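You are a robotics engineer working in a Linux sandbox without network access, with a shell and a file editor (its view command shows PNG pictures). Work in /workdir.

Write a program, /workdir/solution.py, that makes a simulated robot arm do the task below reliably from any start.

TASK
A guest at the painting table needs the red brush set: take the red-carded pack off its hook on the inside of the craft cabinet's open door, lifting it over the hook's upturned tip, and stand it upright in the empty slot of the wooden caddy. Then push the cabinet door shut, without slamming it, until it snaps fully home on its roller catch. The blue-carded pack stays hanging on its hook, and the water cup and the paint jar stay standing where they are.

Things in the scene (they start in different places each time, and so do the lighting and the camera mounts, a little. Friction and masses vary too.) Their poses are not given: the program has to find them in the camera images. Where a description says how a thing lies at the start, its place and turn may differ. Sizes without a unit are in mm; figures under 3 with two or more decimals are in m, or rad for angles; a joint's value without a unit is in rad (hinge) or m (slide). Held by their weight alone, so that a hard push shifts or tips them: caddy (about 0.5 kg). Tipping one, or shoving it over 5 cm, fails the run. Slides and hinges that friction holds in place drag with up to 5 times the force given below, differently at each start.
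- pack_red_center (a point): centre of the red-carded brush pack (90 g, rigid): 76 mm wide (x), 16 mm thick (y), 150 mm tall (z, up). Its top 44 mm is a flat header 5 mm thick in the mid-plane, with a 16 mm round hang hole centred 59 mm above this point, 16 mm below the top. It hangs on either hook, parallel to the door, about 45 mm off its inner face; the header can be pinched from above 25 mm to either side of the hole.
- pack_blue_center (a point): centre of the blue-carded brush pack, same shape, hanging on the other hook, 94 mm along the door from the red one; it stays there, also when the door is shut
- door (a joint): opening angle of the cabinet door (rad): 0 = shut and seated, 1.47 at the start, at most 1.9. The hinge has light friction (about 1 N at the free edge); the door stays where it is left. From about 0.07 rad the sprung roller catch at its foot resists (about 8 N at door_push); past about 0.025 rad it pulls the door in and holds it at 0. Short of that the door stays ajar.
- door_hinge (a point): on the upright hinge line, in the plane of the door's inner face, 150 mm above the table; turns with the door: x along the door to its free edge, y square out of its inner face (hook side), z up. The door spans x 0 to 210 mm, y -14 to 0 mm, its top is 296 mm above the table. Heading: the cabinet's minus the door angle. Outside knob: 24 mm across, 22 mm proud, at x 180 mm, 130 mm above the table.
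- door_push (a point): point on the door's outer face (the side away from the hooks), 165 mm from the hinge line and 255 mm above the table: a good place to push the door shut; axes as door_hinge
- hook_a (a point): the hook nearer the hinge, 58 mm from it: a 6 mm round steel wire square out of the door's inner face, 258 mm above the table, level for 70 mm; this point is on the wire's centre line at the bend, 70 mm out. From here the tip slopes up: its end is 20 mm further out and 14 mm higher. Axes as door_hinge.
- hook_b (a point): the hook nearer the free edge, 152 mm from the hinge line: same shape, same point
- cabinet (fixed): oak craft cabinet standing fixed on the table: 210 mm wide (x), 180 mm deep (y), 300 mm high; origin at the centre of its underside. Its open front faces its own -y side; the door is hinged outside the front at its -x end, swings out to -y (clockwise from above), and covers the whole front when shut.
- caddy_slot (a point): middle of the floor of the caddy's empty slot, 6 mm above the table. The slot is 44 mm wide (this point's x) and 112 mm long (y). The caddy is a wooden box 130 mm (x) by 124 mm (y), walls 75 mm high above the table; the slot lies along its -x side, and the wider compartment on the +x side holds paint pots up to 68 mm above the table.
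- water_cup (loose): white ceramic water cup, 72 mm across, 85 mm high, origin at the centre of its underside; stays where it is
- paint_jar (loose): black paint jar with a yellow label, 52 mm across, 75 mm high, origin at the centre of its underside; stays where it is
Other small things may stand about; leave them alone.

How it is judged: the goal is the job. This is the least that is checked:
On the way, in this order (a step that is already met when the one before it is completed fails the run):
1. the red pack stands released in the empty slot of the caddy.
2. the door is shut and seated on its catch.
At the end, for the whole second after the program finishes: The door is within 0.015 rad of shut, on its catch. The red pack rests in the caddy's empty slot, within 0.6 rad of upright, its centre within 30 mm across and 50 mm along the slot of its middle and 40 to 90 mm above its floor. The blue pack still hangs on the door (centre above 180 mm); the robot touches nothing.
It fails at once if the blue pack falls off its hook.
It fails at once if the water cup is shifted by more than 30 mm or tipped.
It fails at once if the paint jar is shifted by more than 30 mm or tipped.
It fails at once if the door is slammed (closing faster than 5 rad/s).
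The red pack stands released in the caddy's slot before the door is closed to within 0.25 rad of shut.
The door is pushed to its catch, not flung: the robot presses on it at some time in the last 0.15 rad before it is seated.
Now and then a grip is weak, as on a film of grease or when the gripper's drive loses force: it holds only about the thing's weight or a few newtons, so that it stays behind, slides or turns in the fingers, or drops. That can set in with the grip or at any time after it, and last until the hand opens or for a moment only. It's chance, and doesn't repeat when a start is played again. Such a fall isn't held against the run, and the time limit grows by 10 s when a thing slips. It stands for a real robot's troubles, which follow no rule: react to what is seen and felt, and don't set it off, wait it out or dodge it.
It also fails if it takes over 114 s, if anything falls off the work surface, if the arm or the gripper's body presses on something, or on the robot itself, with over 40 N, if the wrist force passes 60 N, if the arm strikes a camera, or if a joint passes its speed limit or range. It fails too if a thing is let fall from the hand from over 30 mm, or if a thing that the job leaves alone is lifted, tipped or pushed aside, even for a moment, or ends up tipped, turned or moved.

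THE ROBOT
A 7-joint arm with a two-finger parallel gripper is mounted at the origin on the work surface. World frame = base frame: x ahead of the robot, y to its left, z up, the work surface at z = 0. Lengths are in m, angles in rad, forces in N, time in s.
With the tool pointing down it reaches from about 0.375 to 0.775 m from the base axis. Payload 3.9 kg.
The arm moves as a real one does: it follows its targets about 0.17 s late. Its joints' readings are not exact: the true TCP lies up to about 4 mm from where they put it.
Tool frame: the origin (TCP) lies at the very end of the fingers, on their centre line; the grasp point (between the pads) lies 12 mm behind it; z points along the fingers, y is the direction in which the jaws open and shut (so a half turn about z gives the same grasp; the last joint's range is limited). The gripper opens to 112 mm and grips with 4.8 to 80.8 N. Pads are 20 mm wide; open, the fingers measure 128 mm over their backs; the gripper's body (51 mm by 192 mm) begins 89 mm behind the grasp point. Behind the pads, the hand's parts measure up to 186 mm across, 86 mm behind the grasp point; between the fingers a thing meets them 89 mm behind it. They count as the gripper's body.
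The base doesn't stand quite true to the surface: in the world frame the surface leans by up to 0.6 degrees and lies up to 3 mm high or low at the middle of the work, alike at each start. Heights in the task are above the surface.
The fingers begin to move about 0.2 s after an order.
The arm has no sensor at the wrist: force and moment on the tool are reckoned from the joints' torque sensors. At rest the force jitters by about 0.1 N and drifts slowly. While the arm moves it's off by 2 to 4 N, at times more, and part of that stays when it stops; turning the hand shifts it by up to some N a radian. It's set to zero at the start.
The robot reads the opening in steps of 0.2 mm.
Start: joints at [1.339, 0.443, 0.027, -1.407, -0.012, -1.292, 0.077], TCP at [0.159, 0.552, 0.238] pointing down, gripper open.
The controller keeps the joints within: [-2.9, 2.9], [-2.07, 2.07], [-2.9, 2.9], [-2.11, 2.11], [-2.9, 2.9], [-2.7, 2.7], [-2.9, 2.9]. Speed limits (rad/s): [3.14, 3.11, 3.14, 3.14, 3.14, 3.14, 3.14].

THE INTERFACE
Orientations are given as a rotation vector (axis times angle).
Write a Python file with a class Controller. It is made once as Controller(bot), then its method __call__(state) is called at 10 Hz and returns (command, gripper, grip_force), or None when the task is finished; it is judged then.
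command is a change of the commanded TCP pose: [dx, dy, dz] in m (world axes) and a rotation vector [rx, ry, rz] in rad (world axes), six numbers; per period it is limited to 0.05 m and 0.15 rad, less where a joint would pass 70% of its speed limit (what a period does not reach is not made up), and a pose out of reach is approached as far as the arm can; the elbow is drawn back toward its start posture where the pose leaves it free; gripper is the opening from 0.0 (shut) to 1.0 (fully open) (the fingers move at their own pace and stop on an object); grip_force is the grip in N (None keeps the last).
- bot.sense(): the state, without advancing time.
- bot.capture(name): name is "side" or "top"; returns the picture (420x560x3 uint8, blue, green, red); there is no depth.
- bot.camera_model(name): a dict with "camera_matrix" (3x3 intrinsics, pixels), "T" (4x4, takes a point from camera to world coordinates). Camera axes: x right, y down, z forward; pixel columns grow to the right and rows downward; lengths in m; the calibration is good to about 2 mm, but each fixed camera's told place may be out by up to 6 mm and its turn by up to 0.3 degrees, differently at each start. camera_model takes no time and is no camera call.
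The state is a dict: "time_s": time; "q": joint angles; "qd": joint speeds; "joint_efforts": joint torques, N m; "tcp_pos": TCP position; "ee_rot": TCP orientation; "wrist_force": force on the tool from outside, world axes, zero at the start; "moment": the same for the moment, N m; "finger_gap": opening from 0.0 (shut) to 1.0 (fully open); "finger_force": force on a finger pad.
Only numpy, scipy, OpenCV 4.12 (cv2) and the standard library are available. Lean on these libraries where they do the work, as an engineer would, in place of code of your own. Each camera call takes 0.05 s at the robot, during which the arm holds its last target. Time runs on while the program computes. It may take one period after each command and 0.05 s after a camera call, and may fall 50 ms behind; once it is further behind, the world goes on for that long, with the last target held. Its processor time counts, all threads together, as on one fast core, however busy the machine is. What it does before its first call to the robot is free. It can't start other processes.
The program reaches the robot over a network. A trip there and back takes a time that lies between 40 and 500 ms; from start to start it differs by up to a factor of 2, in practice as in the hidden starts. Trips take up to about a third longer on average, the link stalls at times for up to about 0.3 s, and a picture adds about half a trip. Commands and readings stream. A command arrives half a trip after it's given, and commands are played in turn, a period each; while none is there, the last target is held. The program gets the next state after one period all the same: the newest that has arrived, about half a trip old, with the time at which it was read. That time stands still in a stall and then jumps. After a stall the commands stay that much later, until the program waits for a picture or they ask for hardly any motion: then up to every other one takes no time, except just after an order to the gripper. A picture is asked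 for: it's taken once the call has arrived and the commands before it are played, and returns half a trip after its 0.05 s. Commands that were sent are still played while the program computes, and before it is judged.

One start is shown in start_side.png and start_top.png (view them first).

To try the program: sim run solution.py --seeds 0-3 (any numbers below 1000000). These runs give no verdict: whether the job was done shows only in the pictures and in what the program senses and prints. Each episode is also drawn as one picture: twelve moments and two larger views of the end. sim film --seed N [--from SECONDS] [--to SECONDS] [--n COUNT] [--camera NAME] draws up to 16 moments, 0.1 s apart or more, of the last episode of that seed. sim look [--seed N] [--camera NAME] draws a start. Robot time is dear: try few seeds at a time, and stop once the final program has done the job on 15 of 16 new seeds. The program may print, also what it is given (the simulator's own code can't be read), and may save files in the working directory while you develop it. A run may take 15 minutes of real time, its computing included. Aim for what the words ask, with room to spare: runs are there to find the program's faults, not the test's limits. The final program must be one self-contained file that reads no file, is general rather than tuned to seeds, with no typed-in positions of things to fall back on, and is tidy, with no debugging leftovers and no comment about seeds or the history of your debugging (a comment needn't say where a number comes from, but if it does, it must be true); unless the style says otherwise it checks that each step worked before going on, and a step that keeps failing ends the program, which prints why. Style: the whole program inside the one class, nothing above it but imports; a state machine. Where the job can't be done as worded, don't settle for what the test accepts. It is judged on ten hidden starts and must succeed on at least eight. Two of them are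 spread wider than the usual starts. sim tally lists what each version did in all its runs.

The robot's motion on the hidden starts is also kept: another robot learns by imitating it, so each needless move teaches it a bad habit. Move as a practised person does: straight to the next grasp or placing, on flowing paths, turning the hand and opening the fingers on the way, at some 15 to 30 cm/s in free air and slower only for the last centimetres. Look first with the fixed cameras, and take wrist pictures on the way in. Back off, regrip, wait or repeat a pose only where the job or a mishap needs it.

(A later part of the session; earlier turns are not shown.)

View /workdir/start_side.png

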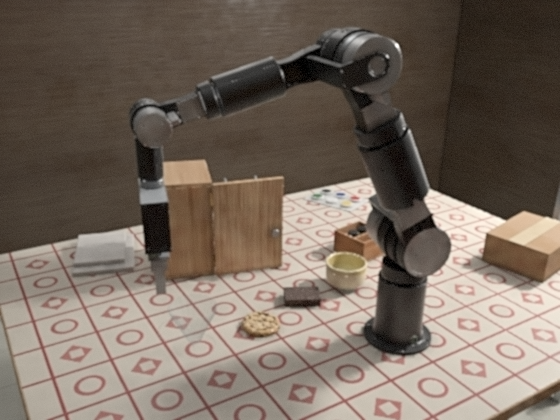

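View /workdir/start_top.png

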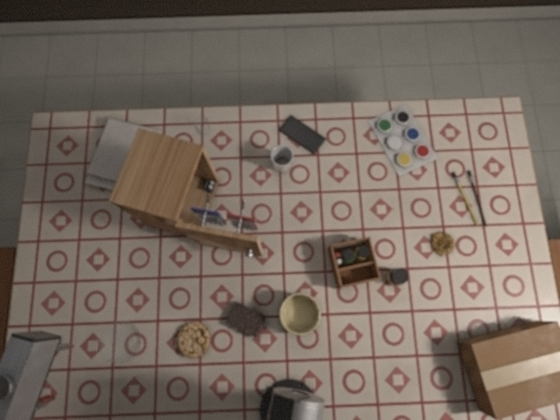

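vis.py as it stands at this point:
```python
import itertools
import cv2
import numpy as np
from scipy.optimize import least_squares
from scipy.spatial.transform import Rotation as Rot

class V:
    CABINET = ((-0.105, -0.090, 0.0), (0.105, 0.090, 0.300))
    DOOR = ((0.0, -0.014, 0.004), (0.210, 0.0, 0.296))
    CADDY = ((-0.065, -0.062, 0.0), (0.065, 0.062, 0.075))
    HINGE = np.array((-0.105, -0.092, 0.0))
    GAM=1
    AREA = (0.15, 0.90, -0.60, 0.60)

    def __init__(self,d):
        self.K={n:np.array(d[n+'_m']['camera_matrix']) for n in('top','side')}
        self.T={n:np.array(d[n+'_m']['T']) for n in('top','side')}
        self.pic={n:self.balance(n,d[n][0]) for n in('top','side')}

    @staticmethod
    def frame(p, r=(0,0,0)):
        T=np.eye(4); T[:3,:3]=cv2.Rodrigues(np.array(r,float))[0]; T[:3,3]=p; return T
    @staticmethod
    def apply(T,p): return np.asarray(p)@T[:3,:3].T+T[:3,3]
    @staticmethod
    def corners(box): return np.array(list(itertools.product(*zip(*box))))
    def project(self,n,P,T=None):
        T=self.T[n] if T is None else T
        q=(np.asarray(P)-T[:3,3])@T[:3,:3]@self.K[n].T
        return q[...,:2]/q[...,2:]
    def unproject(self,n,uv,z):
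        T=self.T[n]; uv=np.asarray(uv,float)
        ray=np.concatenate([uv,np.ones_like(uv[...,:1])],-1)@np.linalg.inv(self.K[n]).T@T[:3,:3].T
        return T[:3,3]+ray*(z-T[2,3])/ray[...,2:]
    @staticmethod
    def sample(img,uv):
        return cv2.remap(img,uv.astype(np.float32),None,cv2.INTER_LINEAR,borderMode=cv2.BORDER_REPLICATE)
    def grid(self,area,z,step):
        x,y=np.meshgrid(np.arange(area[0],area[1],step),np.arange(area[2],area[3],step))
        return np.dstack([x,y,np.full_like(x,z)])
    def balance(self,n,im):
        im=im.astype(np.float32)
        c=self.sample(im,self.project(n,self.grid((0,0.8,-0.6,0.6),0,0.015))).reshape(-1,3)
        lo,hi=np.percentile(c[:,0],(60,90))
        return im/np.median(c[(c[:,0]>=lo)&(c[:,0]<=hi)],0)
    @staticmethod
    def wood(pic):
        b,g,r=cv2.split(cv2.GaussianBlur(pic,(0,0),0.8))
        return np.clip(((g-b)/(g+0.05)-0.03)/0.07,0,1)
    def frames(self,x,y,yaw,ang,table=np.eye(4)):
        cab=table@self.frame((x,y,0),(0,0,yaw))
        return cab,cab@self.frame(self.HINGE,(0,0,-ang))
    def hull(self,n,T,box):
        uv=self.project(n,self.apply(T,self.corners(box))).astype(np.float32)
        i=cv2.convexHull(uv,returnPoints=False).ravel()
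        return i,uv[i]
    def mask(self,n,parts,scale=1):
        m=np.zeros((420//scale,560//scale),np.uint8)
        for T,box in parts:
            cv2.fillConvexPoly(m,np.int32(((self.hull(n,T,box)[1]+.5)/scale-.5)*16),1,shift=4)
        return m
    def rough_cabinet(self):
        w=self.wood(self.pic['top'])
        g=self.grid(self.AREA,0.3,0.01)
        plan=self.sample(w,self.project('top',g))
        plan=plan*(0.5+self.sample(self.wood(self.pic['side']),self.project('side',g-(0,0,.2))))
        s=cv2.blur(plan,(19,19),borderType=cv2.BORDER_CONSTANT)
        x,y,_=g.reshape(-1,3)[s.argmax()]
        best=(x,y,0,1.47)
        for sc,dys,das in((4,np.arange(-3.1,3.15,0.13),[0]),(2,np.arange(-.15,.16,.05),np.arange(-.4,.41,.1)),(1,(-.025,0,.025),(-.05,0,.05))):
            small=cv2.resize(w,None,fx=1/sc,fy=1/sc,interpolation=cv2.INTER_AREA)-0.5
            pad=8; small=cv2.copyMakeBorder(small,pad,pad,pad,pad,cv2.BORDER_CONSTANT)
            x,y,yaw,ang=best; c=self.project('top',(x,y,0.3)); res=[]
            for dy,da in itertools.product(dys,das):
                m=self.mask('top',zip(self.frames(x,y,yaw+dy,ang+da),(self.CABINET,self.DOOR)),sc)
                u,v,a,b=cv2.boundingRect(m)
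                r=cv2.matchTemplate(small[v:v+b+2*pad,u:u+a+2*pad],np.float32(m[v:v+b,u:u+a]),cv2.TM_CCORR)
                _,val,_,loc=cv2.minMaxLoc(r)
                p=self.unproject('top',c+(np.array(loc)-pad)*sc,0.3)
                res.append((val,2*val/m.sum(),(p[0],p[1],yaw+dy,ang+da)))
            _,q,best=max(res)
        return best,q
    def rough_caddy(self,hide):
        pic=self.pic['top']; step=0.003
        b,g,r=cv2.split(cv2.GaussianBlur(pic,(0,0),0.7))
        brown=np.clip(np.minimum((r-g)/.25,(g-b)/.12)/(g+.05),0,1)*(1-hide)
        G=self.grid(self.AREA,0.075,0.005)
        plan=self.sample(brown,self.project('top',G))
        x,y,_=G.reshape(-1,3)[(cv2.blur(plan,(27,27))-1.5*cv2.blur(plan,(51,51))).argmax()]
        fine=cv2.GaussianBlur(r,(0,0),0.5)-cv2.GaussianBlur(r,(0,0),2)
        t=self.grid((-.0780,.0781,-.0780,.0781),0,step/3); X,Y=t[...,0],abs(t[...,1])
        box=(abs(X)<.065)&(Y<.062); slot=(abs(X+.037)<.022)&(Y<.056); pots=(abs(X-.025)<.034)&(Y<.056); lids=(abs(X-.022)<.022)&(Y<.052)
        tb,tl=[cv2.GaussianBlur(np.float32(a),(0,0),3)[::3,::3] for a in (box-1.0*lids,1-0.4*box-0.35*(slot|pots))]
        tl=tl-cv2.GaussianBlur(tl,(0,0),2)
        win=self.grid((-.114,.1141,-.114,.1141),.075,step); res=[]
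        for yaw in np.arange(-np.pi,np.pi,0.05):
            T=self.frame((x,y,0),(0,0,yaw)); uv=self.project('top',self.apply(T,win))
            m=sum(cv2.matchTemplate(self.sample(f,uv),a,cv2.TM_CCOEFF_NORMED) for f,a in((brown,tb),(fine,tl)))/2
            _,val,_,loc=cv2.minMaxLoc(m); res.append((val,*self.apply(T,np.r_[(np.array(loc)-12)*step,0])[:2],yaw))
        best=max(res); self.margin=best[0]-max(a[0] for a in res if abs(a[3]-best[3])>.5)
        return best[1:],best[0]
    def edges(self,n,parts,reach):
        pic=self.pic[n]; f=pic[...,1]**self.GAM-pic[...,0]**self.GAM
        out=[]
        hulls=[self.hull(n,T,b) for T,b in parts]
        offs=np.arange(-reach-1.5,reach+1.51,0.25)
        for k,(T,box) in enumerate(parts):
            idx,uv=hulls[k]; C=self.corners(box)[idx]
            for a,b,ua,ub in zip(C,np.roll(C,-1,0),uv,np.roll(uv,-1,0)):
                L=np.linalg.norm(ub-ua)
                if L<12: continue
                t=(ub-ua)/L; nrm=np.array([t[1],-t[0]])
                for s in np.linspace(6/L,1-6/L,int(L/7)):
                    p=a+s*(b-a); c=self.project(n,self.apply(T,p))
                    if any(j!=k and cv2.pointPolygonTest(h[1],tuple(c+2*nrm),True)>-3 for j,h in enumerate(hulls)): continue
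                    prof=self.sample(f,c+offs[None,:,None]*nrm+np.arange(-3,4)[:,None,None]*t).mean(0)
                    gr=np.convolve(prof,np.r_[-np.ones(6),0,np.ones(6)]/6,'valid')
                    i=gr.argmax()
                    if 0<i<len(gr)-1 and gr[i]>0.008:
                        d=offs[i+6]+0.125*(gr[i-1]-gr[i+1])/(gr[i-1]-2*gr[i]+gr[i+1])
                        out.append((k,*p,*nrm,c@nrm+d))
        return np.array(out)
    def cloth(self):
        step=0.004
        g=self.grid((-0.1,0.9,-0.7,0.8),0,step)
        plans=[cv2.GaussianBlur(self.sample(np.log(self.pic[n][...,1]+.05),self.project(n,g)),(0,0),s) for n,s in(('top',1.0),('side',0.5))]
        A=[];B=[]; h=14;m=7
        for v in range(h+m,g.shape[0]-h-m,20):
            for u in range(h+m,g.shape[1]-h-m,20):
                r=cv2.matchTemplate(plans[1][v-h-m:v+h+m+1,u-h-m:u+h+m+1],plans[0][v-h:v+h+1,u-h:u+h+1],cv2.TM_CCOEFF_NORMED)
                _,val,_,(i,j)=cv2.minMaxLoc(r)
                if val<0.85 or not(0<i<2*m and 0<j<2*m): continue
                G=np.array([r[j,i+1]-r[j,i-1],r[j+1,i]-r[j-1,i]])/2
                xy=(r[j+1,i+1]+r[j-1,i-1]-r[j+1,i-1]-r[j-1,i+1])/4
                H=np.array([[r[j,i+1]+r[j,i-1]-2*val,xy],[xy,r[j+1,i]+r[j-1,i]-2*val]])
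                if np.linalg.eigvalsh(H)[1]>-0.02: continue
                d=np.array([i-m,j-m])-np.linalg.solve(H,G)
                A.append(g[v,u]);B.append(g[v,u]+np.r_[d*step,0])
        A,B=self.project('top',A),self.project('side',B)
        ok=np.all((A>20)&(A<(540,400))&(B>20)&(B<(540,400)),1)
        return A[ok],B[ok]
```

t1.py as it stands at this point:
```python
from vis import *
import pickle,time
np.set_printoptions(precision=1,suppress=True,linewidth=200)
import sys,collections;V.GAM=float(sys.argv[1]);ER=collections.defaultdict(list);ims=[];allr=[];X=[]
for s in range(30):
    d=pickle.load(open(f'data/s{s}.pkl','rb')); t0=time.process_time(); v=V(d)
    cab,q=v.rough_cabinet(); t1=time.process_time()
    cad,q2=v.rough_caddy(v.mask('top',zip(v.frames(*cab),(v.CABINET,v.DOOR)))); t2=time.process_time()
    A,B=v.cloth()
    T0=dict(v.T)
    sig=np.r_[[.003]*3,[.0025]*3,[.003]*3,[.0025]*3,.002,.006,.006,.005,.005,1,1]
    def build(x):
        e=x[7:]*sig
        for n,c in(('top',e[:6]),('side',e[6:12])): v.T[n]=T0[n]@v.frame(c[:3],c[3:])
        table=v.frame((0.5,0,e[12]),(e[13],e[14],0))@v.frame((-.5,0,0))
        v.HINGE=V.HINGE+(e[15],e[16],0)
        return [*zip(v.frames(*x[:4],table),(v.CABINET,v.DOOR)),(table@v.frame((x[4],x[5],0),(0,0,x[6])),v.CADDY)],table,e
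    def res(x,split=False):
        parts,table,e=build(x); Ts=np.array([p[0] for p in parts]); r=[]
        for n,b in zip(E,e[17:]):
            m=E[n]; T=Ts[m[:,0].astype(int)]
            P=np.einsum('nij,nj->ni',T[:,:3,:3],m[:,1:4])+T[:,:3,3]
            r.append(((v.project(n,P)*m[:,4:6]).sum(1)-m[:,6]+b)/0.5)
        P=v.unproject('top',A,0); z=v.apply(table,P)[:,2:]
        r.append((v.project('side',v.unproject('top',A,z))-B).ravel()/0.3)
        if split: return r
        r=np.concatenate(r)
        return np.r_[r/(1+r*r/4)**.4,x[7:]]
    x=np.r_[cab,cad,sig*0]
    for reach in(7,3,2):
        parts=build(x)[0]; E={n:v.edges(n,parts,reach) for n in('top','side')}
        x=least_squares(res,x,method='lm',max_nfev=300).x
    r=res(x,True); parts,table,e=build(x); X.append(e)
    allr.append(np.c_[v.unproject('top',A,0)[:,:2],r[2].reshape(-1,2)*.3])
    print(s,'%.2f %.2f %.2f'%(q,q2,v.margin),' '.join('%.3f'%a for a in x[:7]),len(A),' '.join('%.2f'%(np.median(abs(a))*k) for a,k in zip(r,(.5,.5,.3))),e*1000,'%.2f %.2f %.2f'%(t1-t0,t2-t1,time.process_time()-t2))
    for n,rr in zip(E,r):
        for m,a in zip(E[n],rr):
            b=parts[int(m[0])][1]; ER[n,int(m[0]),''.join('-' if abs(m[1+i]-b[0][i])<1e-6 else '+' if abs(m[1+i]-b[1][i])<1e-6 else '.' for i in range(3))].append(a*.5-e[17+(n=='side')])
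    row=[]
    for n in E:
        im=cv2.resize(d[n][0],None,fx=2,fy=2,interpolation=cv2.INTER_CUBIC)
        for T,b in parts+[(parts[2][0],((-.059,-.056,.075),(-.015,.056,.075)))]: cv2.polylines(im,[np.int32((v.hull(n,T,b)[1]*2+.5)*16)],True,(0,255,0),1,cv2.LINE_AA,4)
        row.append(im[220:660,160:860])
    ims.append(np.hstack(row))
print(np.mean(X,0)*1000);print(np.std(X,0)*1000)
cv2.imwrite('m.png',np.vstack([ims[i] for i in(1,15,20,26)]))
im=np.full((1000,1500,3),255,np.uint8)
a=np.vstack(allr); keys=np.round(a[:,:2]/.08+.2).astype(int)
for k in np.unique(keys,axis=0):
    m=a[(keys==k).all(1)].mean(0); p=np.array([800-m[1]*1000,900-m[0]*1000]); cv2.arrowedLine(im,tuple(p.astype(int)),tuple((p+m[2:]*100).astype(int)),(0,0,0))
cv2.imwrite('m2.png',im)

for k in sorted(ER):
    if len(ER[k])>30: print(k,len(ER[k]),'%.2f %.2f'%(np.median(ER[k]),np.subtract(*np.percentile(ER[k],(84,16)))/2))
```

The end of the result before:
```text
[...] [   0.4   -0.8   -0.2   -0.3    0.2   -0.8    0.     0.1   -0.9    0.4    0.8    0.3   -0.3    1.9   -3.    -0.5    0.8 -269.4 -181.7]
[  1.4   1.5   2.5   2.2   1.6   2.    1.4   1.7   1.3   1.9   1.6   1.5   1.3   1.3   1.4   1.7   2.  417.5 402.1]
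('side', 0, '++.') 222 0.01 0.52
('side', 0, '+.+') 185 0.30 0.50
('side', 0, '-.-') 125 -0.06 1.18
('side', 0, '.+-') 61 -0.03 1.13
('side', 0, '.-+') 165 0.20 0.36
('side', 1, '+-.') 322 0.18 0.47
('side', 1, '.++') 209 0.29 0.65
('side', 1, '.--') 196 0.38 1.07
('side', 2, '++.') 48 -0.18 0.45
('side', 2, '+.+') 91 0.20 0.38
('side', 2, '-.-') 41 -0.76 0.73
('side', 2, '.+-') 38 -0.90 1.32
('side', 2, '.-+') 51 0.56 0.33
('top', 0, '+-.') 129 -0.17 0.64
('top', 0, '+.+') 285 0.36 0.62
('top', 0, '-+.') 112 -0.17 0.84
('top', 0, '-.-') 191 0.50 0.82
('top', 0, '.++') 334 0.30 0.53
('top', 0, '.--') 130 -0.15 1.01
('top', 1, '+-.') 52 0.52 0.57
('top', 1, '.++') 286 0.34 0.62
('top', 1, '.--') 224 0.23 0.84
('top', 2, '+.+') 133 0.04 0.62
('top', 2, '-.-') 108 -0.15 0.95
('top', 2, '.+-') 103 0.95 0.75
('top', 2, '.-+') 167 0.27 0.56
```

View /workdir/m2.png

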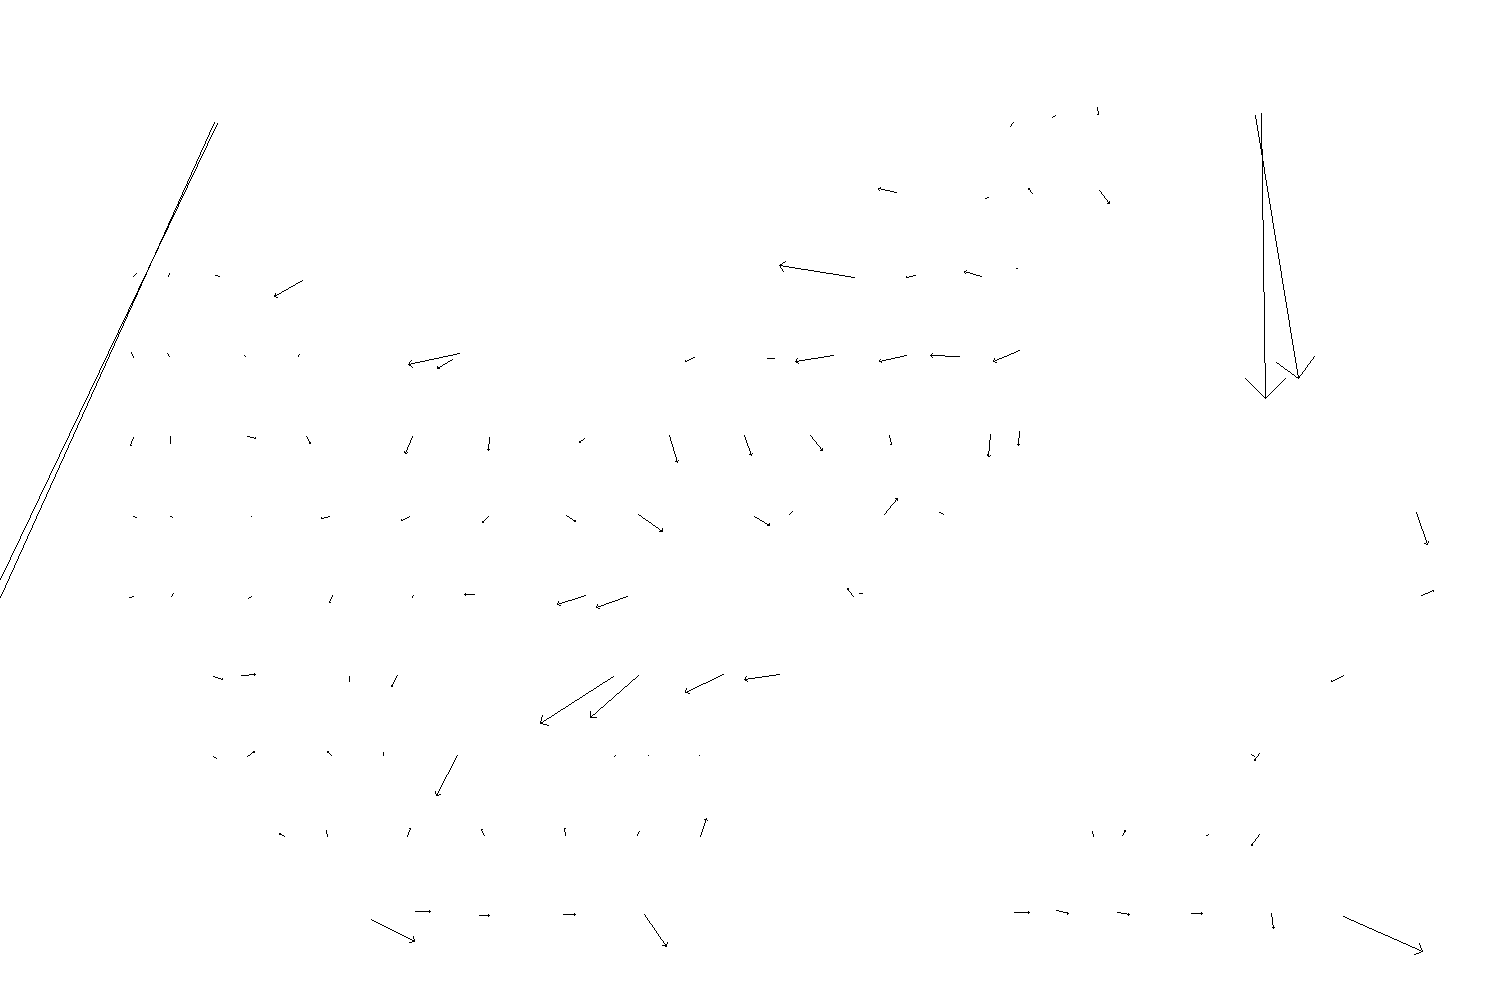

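```bash
cd /workdir; cat > ref.py <<'E'
# offline reference: camera poses of every start from the common cloth pattern
from vis import *
import pickle,glob
np.set_printoptions(precision=1,suppress=True,linewidth=200)
N=30
vs=[V(pickle.load(open(f'data/s{s}.pkl','rb'))) for s in range(N)]
T0=[dict(v.T) for v in vs]
step=.003; g=vs[0].grid((-0.1,0.9,-0.7,0.8),0,step)
def plan(v,n): return cv2.GaussianBlur(v.sample(np.log(v.pic[n][...,1]+.05),v.project(n,g)),(0,0),.8)
def reg(v,n,M,m):
    p=plan(v,n);h=18;A=[];B=[]
    for y in range(h+m,g.shape[0]-h-m,16):
        for u in range(h+m,g.shape[1]-h-m,16):
            r=cv2.matchTemplate(p[y-h-m:y+h+m+1,u-h-m:u+h+m+1],M[y-h:y+h+1,u-h:u+h+1],cv2.TM_CCOEFF_NORMED)
            _,val,_,(i,j)=cv2.minMaxLoc(r)
            if val<0.9 or not(0<i<2*m and 0<j<2*m): continue
            G=np.array([r[j,i+1]-r[j,i-1],r[j+1,i]-r[j-1,i]])/2
            xy=(r[j+1,i+1]+r[j-1,i-1]-r[j+1,i-1]-r[j-1,i+1])/4
            H=np.array([[r[j,i+1]+r[j,i-1]-2*val,xy],[xy,r[j+1,i]+r[j-1,i]-2*val]])
            if np.linalg.eigvalsh(H)[1]>-0.03: continue
            d=np.array([i-m,j-m])-np.linalg.solve(H,G)
            A.append(g[y,u]);B.append(g[y,u]+np.r_[d*step,0])
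    A=np.array(A);B=v.project(n,B); ok=np.all((B>20)&(B<(540,400)),1);A=A[ok];B=B[ok]
    r=least_squares(lambda x:(v.project(n,A,v.T[n]@v.frame(x[:3],x[3:]))-B).ravel(),np.zeros(6),loss='cauchy',f_scale=.15,x_scale=.001)
    v.T[n]=v.T[n]@v.frame(r.x[:3],r.x[3:]); return len(A),np.median(abs(r.fun))
for it in range(3):
    M=np.median([plan(v,'top') for v in vs],0).astype(np.float32)
    print(np.mean([reg(v,'top',M,7) for v in vs],0)*[1,100])
for it in range(2): print(np.mean([reg(v,'side',M,9) for v in vs],0)*[1,100])
def errs(x):
    W=V.frame((.5+x[0],x[1],x[2]),x[3:])@V.frame((-.5,0,0)); out=[]
    for v,t in zip(vs,T0):
        out.append(np.concatenate([np.r_[(W@v.T[n])[:3,3]-t[n][:3,3],Rot.from_matrix(t[n][:3,:3].T@(W@v.T[n])[:3,:3]).as_rotvec()] for n in t]))
    return np.array(out),W
x=least_squares(lambda x:errs(x)[0].ravel(),np.zeros(6)).x
e,W=errs(x); print('table',x*1000); print(e*1000); print(e.mean(0)*1000,e.std(0)*1000,sep='\n')
pickle.dump(([v.T for v in vs],W,M),open('ref.pkl','wb'))
E
python3 ref.py
```

```text
[204.4   9. ]
[247.5   3.3]
[247.7   3.2]
[63.4  4.3]
[70.7  3.9]
table [ 1.3 -0.2 -0.7  0.6 -1.9  0.1]
[[-4.4  0.3 -4.4  3.8 -0.9 -3.9 -0.5  1.2  4.4  3.6 -0.4  0.1]
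 [ 1.8 -0.   2.8  1.9  4.3 -0.3 -0.3  2.1  2.6  0.8 -1.4  0.1]
 [-3.6  1.3 -4.5  1.2  1.1 -1.9 -1.6 -2.5  1.1 -4.  -0.6 -4.6]
 [-3.5  1.1 -4.2  3.8 -2.  -0.5 -0.4 -4.6  0.  -4.7 -2.8  0.5]
 [ 1.3 -0.5  4.8  3.6 -0.4 -4.5 -0.6  4.4  2.3  1.3  0.8 -1.1]
 [-0.8 -0.4  2.3  1.4 -1.1 -4.   2.8  2.2 -1.2  0.3  1.4 -2.8]
 [ 1.  -0.9 -1.6  0.  -2.1  3.3  3.3 -6.7 -1.8 -4.3 -1.9 -2.7]
 [ 2.5  1.7  0.5 -2.6 -0.2  1.9  1.1 -2.2  0.7 -0.3  1.5 -0.5]
 [-1.1  3.2 -3.1  1.3 -0.5 -2.7  0.5  4.8  0.4 -0.3 -3.1 -0. ]
 [-5.6 -4.7 -1.7  1.4 -1.5 -2.2  1.2 -1.5  6.4  3.3  3.9 -1.2]
 [-2.2  4.1 -0.3  4.6  4.8 -2.  -0.3 -4.4 -0.3  0.5  1.9 -2. ]
 [ 0.5  1.5 -1.8  4.6 -1.5  1.5 -1.5  3.5 -4.1 -0.7  3.1 -0.6]
 [ 2.   0.5  0.8 -0.9  3.4 -3.5  1.7 -4.2 -0.9 -1.7  2.6  2.2]
 [ 0.  -1.9 -4.  -3.6  1.7 -1.8 -0.7  1.6 -0.7  4.1 -1.8  1.3]
 [-1.3 -4.8 -2.2  1.5  0.1  3.5  0.8  2.5  2.3 -3.   4.  -0.2]
 [-4.4  2.2 -4.1  4.3  1.6  1.  -0.9 -1.3  1.   1.1 -2.4 -0. ]
 [ 2.5  1.6 -2.7  1.2 -4.5  0.5  0.   4.8  0.4 -4.   0.7 -0.3]
 [ 2.1 -1.  -1.1  4.8  1.1 -1.5  2.3 -0.4 -2.1 -1.  -1.6 -0.3]
 [-2.7  0.3  3.5  1.5  1.  -1.5  1.9 -2.4  1.  -0.3  0.7 -3.7]
 [-4.3 -1.9  0.9 -1.2  1.8  2.7 -3.1 -1.5  2.3 -0.6  1.6  0.1]
 [-2.  -0.4 -6.1  2.1 -3.7  2.9 -0.  -0.1  3.6 -4.1  2.1 -0.1]
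 [-2.5 -0.9 -6.8 -2.9  3.  -1.1  3.   1.9  3.9  1.4 -1.6 -1.2]
 [ 3.1  3.  -2.1  1.   0.6 -2.8  2.1  2.7 -2.9  2.1 -0.2 -2.5]
 [-1.3  3.5 -0.5  3.  -1.4 -5.3  1.4  2.7 -0.2  1.5  2.1  1.7]
 [ 1.4 -3.2 -0.5  2.6  1.8  1.4  1.9  2.3  2.5 -3.6  0.4 -1.3]
 [ 0.5  0.4  4.3  3.8 -0.3  2.8  2.2 -1.8 -2.8 -0.3 -2.  -3.4]
 [ 4.1 -1.3  2.3  3.2  1.5 -4.3  1.9  1.2  2.5 -2.7  1.6 -4.6]
 [-3.3 -2.  -2.   2.1 -4.7  2.1  3.5 -1.   2.5 -0.9 -3.1 -1.5]
 [ 1.6 -2.4 -1.   1.   2.   4.6  2.7 -4.8  3.8 -0.5 -1.3 -0.1]
 [-5.   2.8  2.2  3.9  1.   3.2 -1.   0.3  3.5  3.4 -1.3 -2.1]]
[-0.8  0.  -1.   1.7  0.2 -0.4  0.8 -0.   1.  -0.4  0.1 -1. ]
[2.7 2.2 3.  2.2 2.3 2.8 1.6 3.  2.4 2.5 2.  1.7]
```

```bash
cd /workdir; python3 - <<'E'
s=open('vis.py').read()
s=s.replace("def edges(self,n,parts,reach):","def edges(self,n,parts,reach,fine=False):")
s=s.replace("f=pic[...,1]**self.GAM-pic[...,0]**self.GAM","f=(pic@np.float32([.114,.587,.299]))**self.GAM if fine else pic[...,1]-pic[...,0]")
s=s.replace("""                    i=gr.argmax()
""","""                    if fine: gr=abs(gr)/5
                    i=gr.argmax()
""").replace("gr[i]>0.008","gr[i]>0.012")
open('vis.py','w').write(s)
E
cat > t2.py <<'E'
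from vis import *
import pickle,sys,collections
np.set_printoptions(precision=1,suppress=True,linewidth=200)
Tr,W,M=pickle.load(open('ref.pkl','rb'))
vs=[]
for s in range(30):
    v=V(pickle.load(open(f'data/s{s}.pkl','rb'))); v.T=Tr[s]
    cab,q=v.rough_cabinet(); cad,q2=v.rough_caddy(v.mask('top',zip(v.frames(*cab),(v.CABINET,v.DOOR)))); vs.append((v,cab,cad))
out=collections.defaultdict(str)
for gam,fine in((1,False),(2.2,True),(1,True)):
  V.GAM=gam;ER=collections.defaultdict(list);X=[]
  for v,cab,cad in vs:
    def build(x):
        v.HINGE=V.HINGE+(x[7],x[8],0)
        return [*zip(v.frames(*x[:4]),(v.CABINET,v.DOOR)),(v.frame((x[4],x[5],0),(0,0,x[6])),v.CADDY)]
    def res(x):
        Ts=np.array([p[0] for p in build(x)]); r=[]
        for n in E:
            m=E[n]; T=Ts[m[:,0].astype(int)]
            P=np.einsum('nij,nj->ni',T[:,:3,:3],m[:,1:4])+T[:,:3,3]
            r.append(((v.project(n,P)*m[:,4:6]).sum(1)-m[:,6]))
        return r
    x=np.r_[cab,cad,0,0]
    for reach,f in((7,False),(3,False),(2,fine),(1.5,fine)):
        parts=build(x); E={n:v.edges(n,parts,reach,f) for n in('top','side')}
        x=least_squares(lambda x:np.concatenate(res(x)),x,loss='cauchy',f_scale=.4,x_scale='jac').x
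    X.append(x)
    for n,rr in zip(E,res(x)):
        for m,a in zip(E[n],rr):
            b=parts[int(m[0])][1]; ER[n,int(m[0]),''.join('-' if abs(m[1+i]-b[0][i])<1e-6 else '+' if abs(m[1+i]-b[1][i])<1e-6 else '.' for i in range(3))].append(a)
  for k in ER:
    out[k]+=' | %4d %5.2f %.2f'%(len(ER[k]),np.median(ER[k]),np.subtract(*np.percentile(ER[k],(84,16)))/2)
  X=np.array(X); print(X[:,[3,7,8]].mean(0)*1000,X[:,[3,7,8]].std(0)*1000)
np.save('refX.npy',X)
for k in sorted(out): print(k,out[k])
E
OMP_NUM_THREADS=1 OPENBLAS_NUM_THREADS=1 python3 t2.py
```

```text
[1466.5    0.3    6.3] [15.   2.1  2.7]
[1475.9   -0.9    6.2] [14.   3.   2.3]
[1475.    -0.1    6.2] [16.7  2.8  2.5]
('side', 0, '++.')  |  176 -0.03 0.32 |  196 -0.04 0.23 |  202 -0.07 0.34
('side', 0, '+-.')  |    2  0.60 0.07 |    3 -0.03 0.11 |    3 -0.06 0.17
('side', 0, '+.+')  |    3  1.25 0.64 |  185  0.01 0.13 |  188 -0.30 0.15
('side', 0, '-+.')  |   24 -0.15 0.52 |   28 -0.16 0.33 |   26 -0.19 0.43
('side', 0, '-.-')  |  211  0.52 0.29 |  156 -0.13 0.56 |  168 -0.06 0.45
('side', 0, '.++')  |    1 -0.04 0.00 |    6  0.05 0.28 |    8 -0.14 0.51
('side', 0, '.+-')  |  149  0.04 0.26 |  110 -0.49 0.41 |  116 -0.48 0.37
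('side', 0, '.-+')  |    7  1.27 1.23 |  164  0.19 0.26 |  164 -0.09 0.21
('side', 1, '+-.')  |  304  0.03 0.23 |  310  0.04 0.27 |  288  0.03 0.34
('side', 1, '.++')  |   11  0.44 0.83 |  210 -0.15 0.20 |  213 -0.29 0.19
('side', 1, '.--')  |  207  0.26 0.45 |  112 -0.29 0.61 |  112 -0.23 0.66
('side', 2, '++.')  |   50  0.54 0.38 |   50  0.37 0.26 |   49  0.53 0.38
('side', 2, '+.+')  |   92  0.86 0.29 |   99  0.48 0.32 |   99  0.66 0.33
('side', 2, '--.')  |   24  0.61 0.42 |   31  0.43 0.35 |   33  0.36 0.61
('side', 2, '-.-')  |   68  0.62 0.29 |   63  0.16 0.37 |   63  0.44 0.39
('side', 2, '.+-')  |   77  0.33 0.29 |   80  0.04 0.37 |   83  0.43 0.41
('side', 2, '.-+')  |   41  0.89 0.27 |   64  0.57 0.25 |   68  0.64 0.28
('top', 0, '+-.')  |   96  0.64 0.67 |   69  0.46 0.59 |   59  0.43 0.70
('top', 0, '+.+')  |  283  0.23 0.36 |  218 -0.00 0.36 |  179  0.12 0.31
('top', 0, '-+.')  |  115  0.21 0.36 |   75  0.13 0.42 |   65  0.08 0.44
('top', 0, '-.-')  |  158 -0.02 0.50 |   94 -0.24 0.96 |   99 -0.17 0.83
('top', 0, '.++')  |  323  0.04 0.37 |  270  0.26 0.40 |  249  0.13 0.30
('top', 0, '.--')  |  125 -0.01 0.80 |   76 -0.00 0.84 |   65  0.01 0.82
('top', 1, '++.')  |    6 -0.19 0.15 |    7  0.15 0.28 |    7  0.17 0.26
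('top', 1, '+-.')  |   46 -0.31 0.30 |   36 -0.29 0.18 |   34 -0.25 0.25
('top', 1, '--.')  |   10 -0.30 0.77 |    7  0.23 0.65 |    7  0.14 0.48
('top', 1, '.++')  |  259  0.04 0.39 |  222 -0.00 0.42 |  191  0.05 0.47
('top', 1, '.--')  |  197 -0.10 0.48 |  180 -0.08 0.52 |  185 -0.09 0.50
('top', 2, '+.+')  |  146  0.04 0.39 |  123 -0.10 0.38 |  122 -0.01 0.38
('top', 2, '-.-')  |  119  0.15 0.47 |   89 -0.01 0.40 |   91  0.17 0.59
('top', 2, '.+-')  |  127  0.17 0.44 |   68 -0.14 0.37 |   89  0.12 0.51
('top', 2, '.-+')  |  163  0.29 0.44 |  162 -0.07 0.22 |  165  0.09 0.30
```

```bash
cd /workdir; cat > t3.py <<'E'
from vis import *
import pickle
np.set_printoptions(precision=1,suppress=True,linewidth=200)
Tr,W,M=pickle.load(open('ref.pkl','rb')); X=np.load('refX.npy'); print(X[:,[3,7,8]].T*1000)
rows=[]
for s in (0,7):
    d=pickle.load(open(f'data/s{s}.pkl','rb'));v=V(d); v.T=Tr[s];x=X[s];v.HINGE=V.HINGE+(x[7],x[8],0)
    F=v.frames(*x[:4]);row=[]
    for n in('top','side'):
        im=cv2.resize(d[n][0],None,fx=6,fy=6,interpolation=cv2.INTER_CUBIC)
        P=np.vstack([v.apply(T,v.corners(b)) for T,b in zip(F,(v.CABINET,v.DOOR))]+[v.apply(F[1],[(a,.09,.272),(a,.07,.258),(a-.038,.045,.269),(a+.038,.045,.269),(.18,-.03,.13)]) for a in(.058,.152)])
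        for p in v.project(n,P): cv2.circle(im,tuple(np.int32(p*6+3)),2,(0,255,0),-1)
        c=np.int32(v.project(n,v.apply(F[1],(0,0.03,.2)))*6); row.append(im[c[1]-400:c[1]+440,c[0]-490:c[0]+490])
    rows.append(np.hstack(row))
cv2.imwrite('m.png',np.vstack(rows))
E
python3 t3.py
```

View /workdir/m.png

```text
[[1473.5 1504.4 1468.4 1480.9 1484.2 1439.6 1470.3 1498.5 1462.2 1487.5 1469.7 1470.8 1442.9 1468.6 1453.4 1454.5 1454.  1478.3 1502.3 1482.2 1482.8 1462.5 1483.7 1487.9 1487.9 1461.8 1475.9 1502.9
  1492.2 1464.6]
 [   2.     1.3   -0.5   -0.6    0.7    0.7    3.     4.2   -5.1   -0.8   -3.5   -3.3   -4.5   -3.9   -2.9   -0.5   -0.3    1.6   -4.6    6.3   -1.4    2.4    1.7   -1.6    0.8   -0.3   -2.7    3.2
     2.7    2.6]
 [   5.    11.9    6.6    7.8    7.6    0.8    5.5    7.1    6.7    9.1    7.3    8.3    2.5    5.5    1.8    4.2    2.2    5.9   10.     6.5    7.1    5.6    5.5    6.8    6.5    1.9    8.4    8.7
     7.2    5.1]]
```

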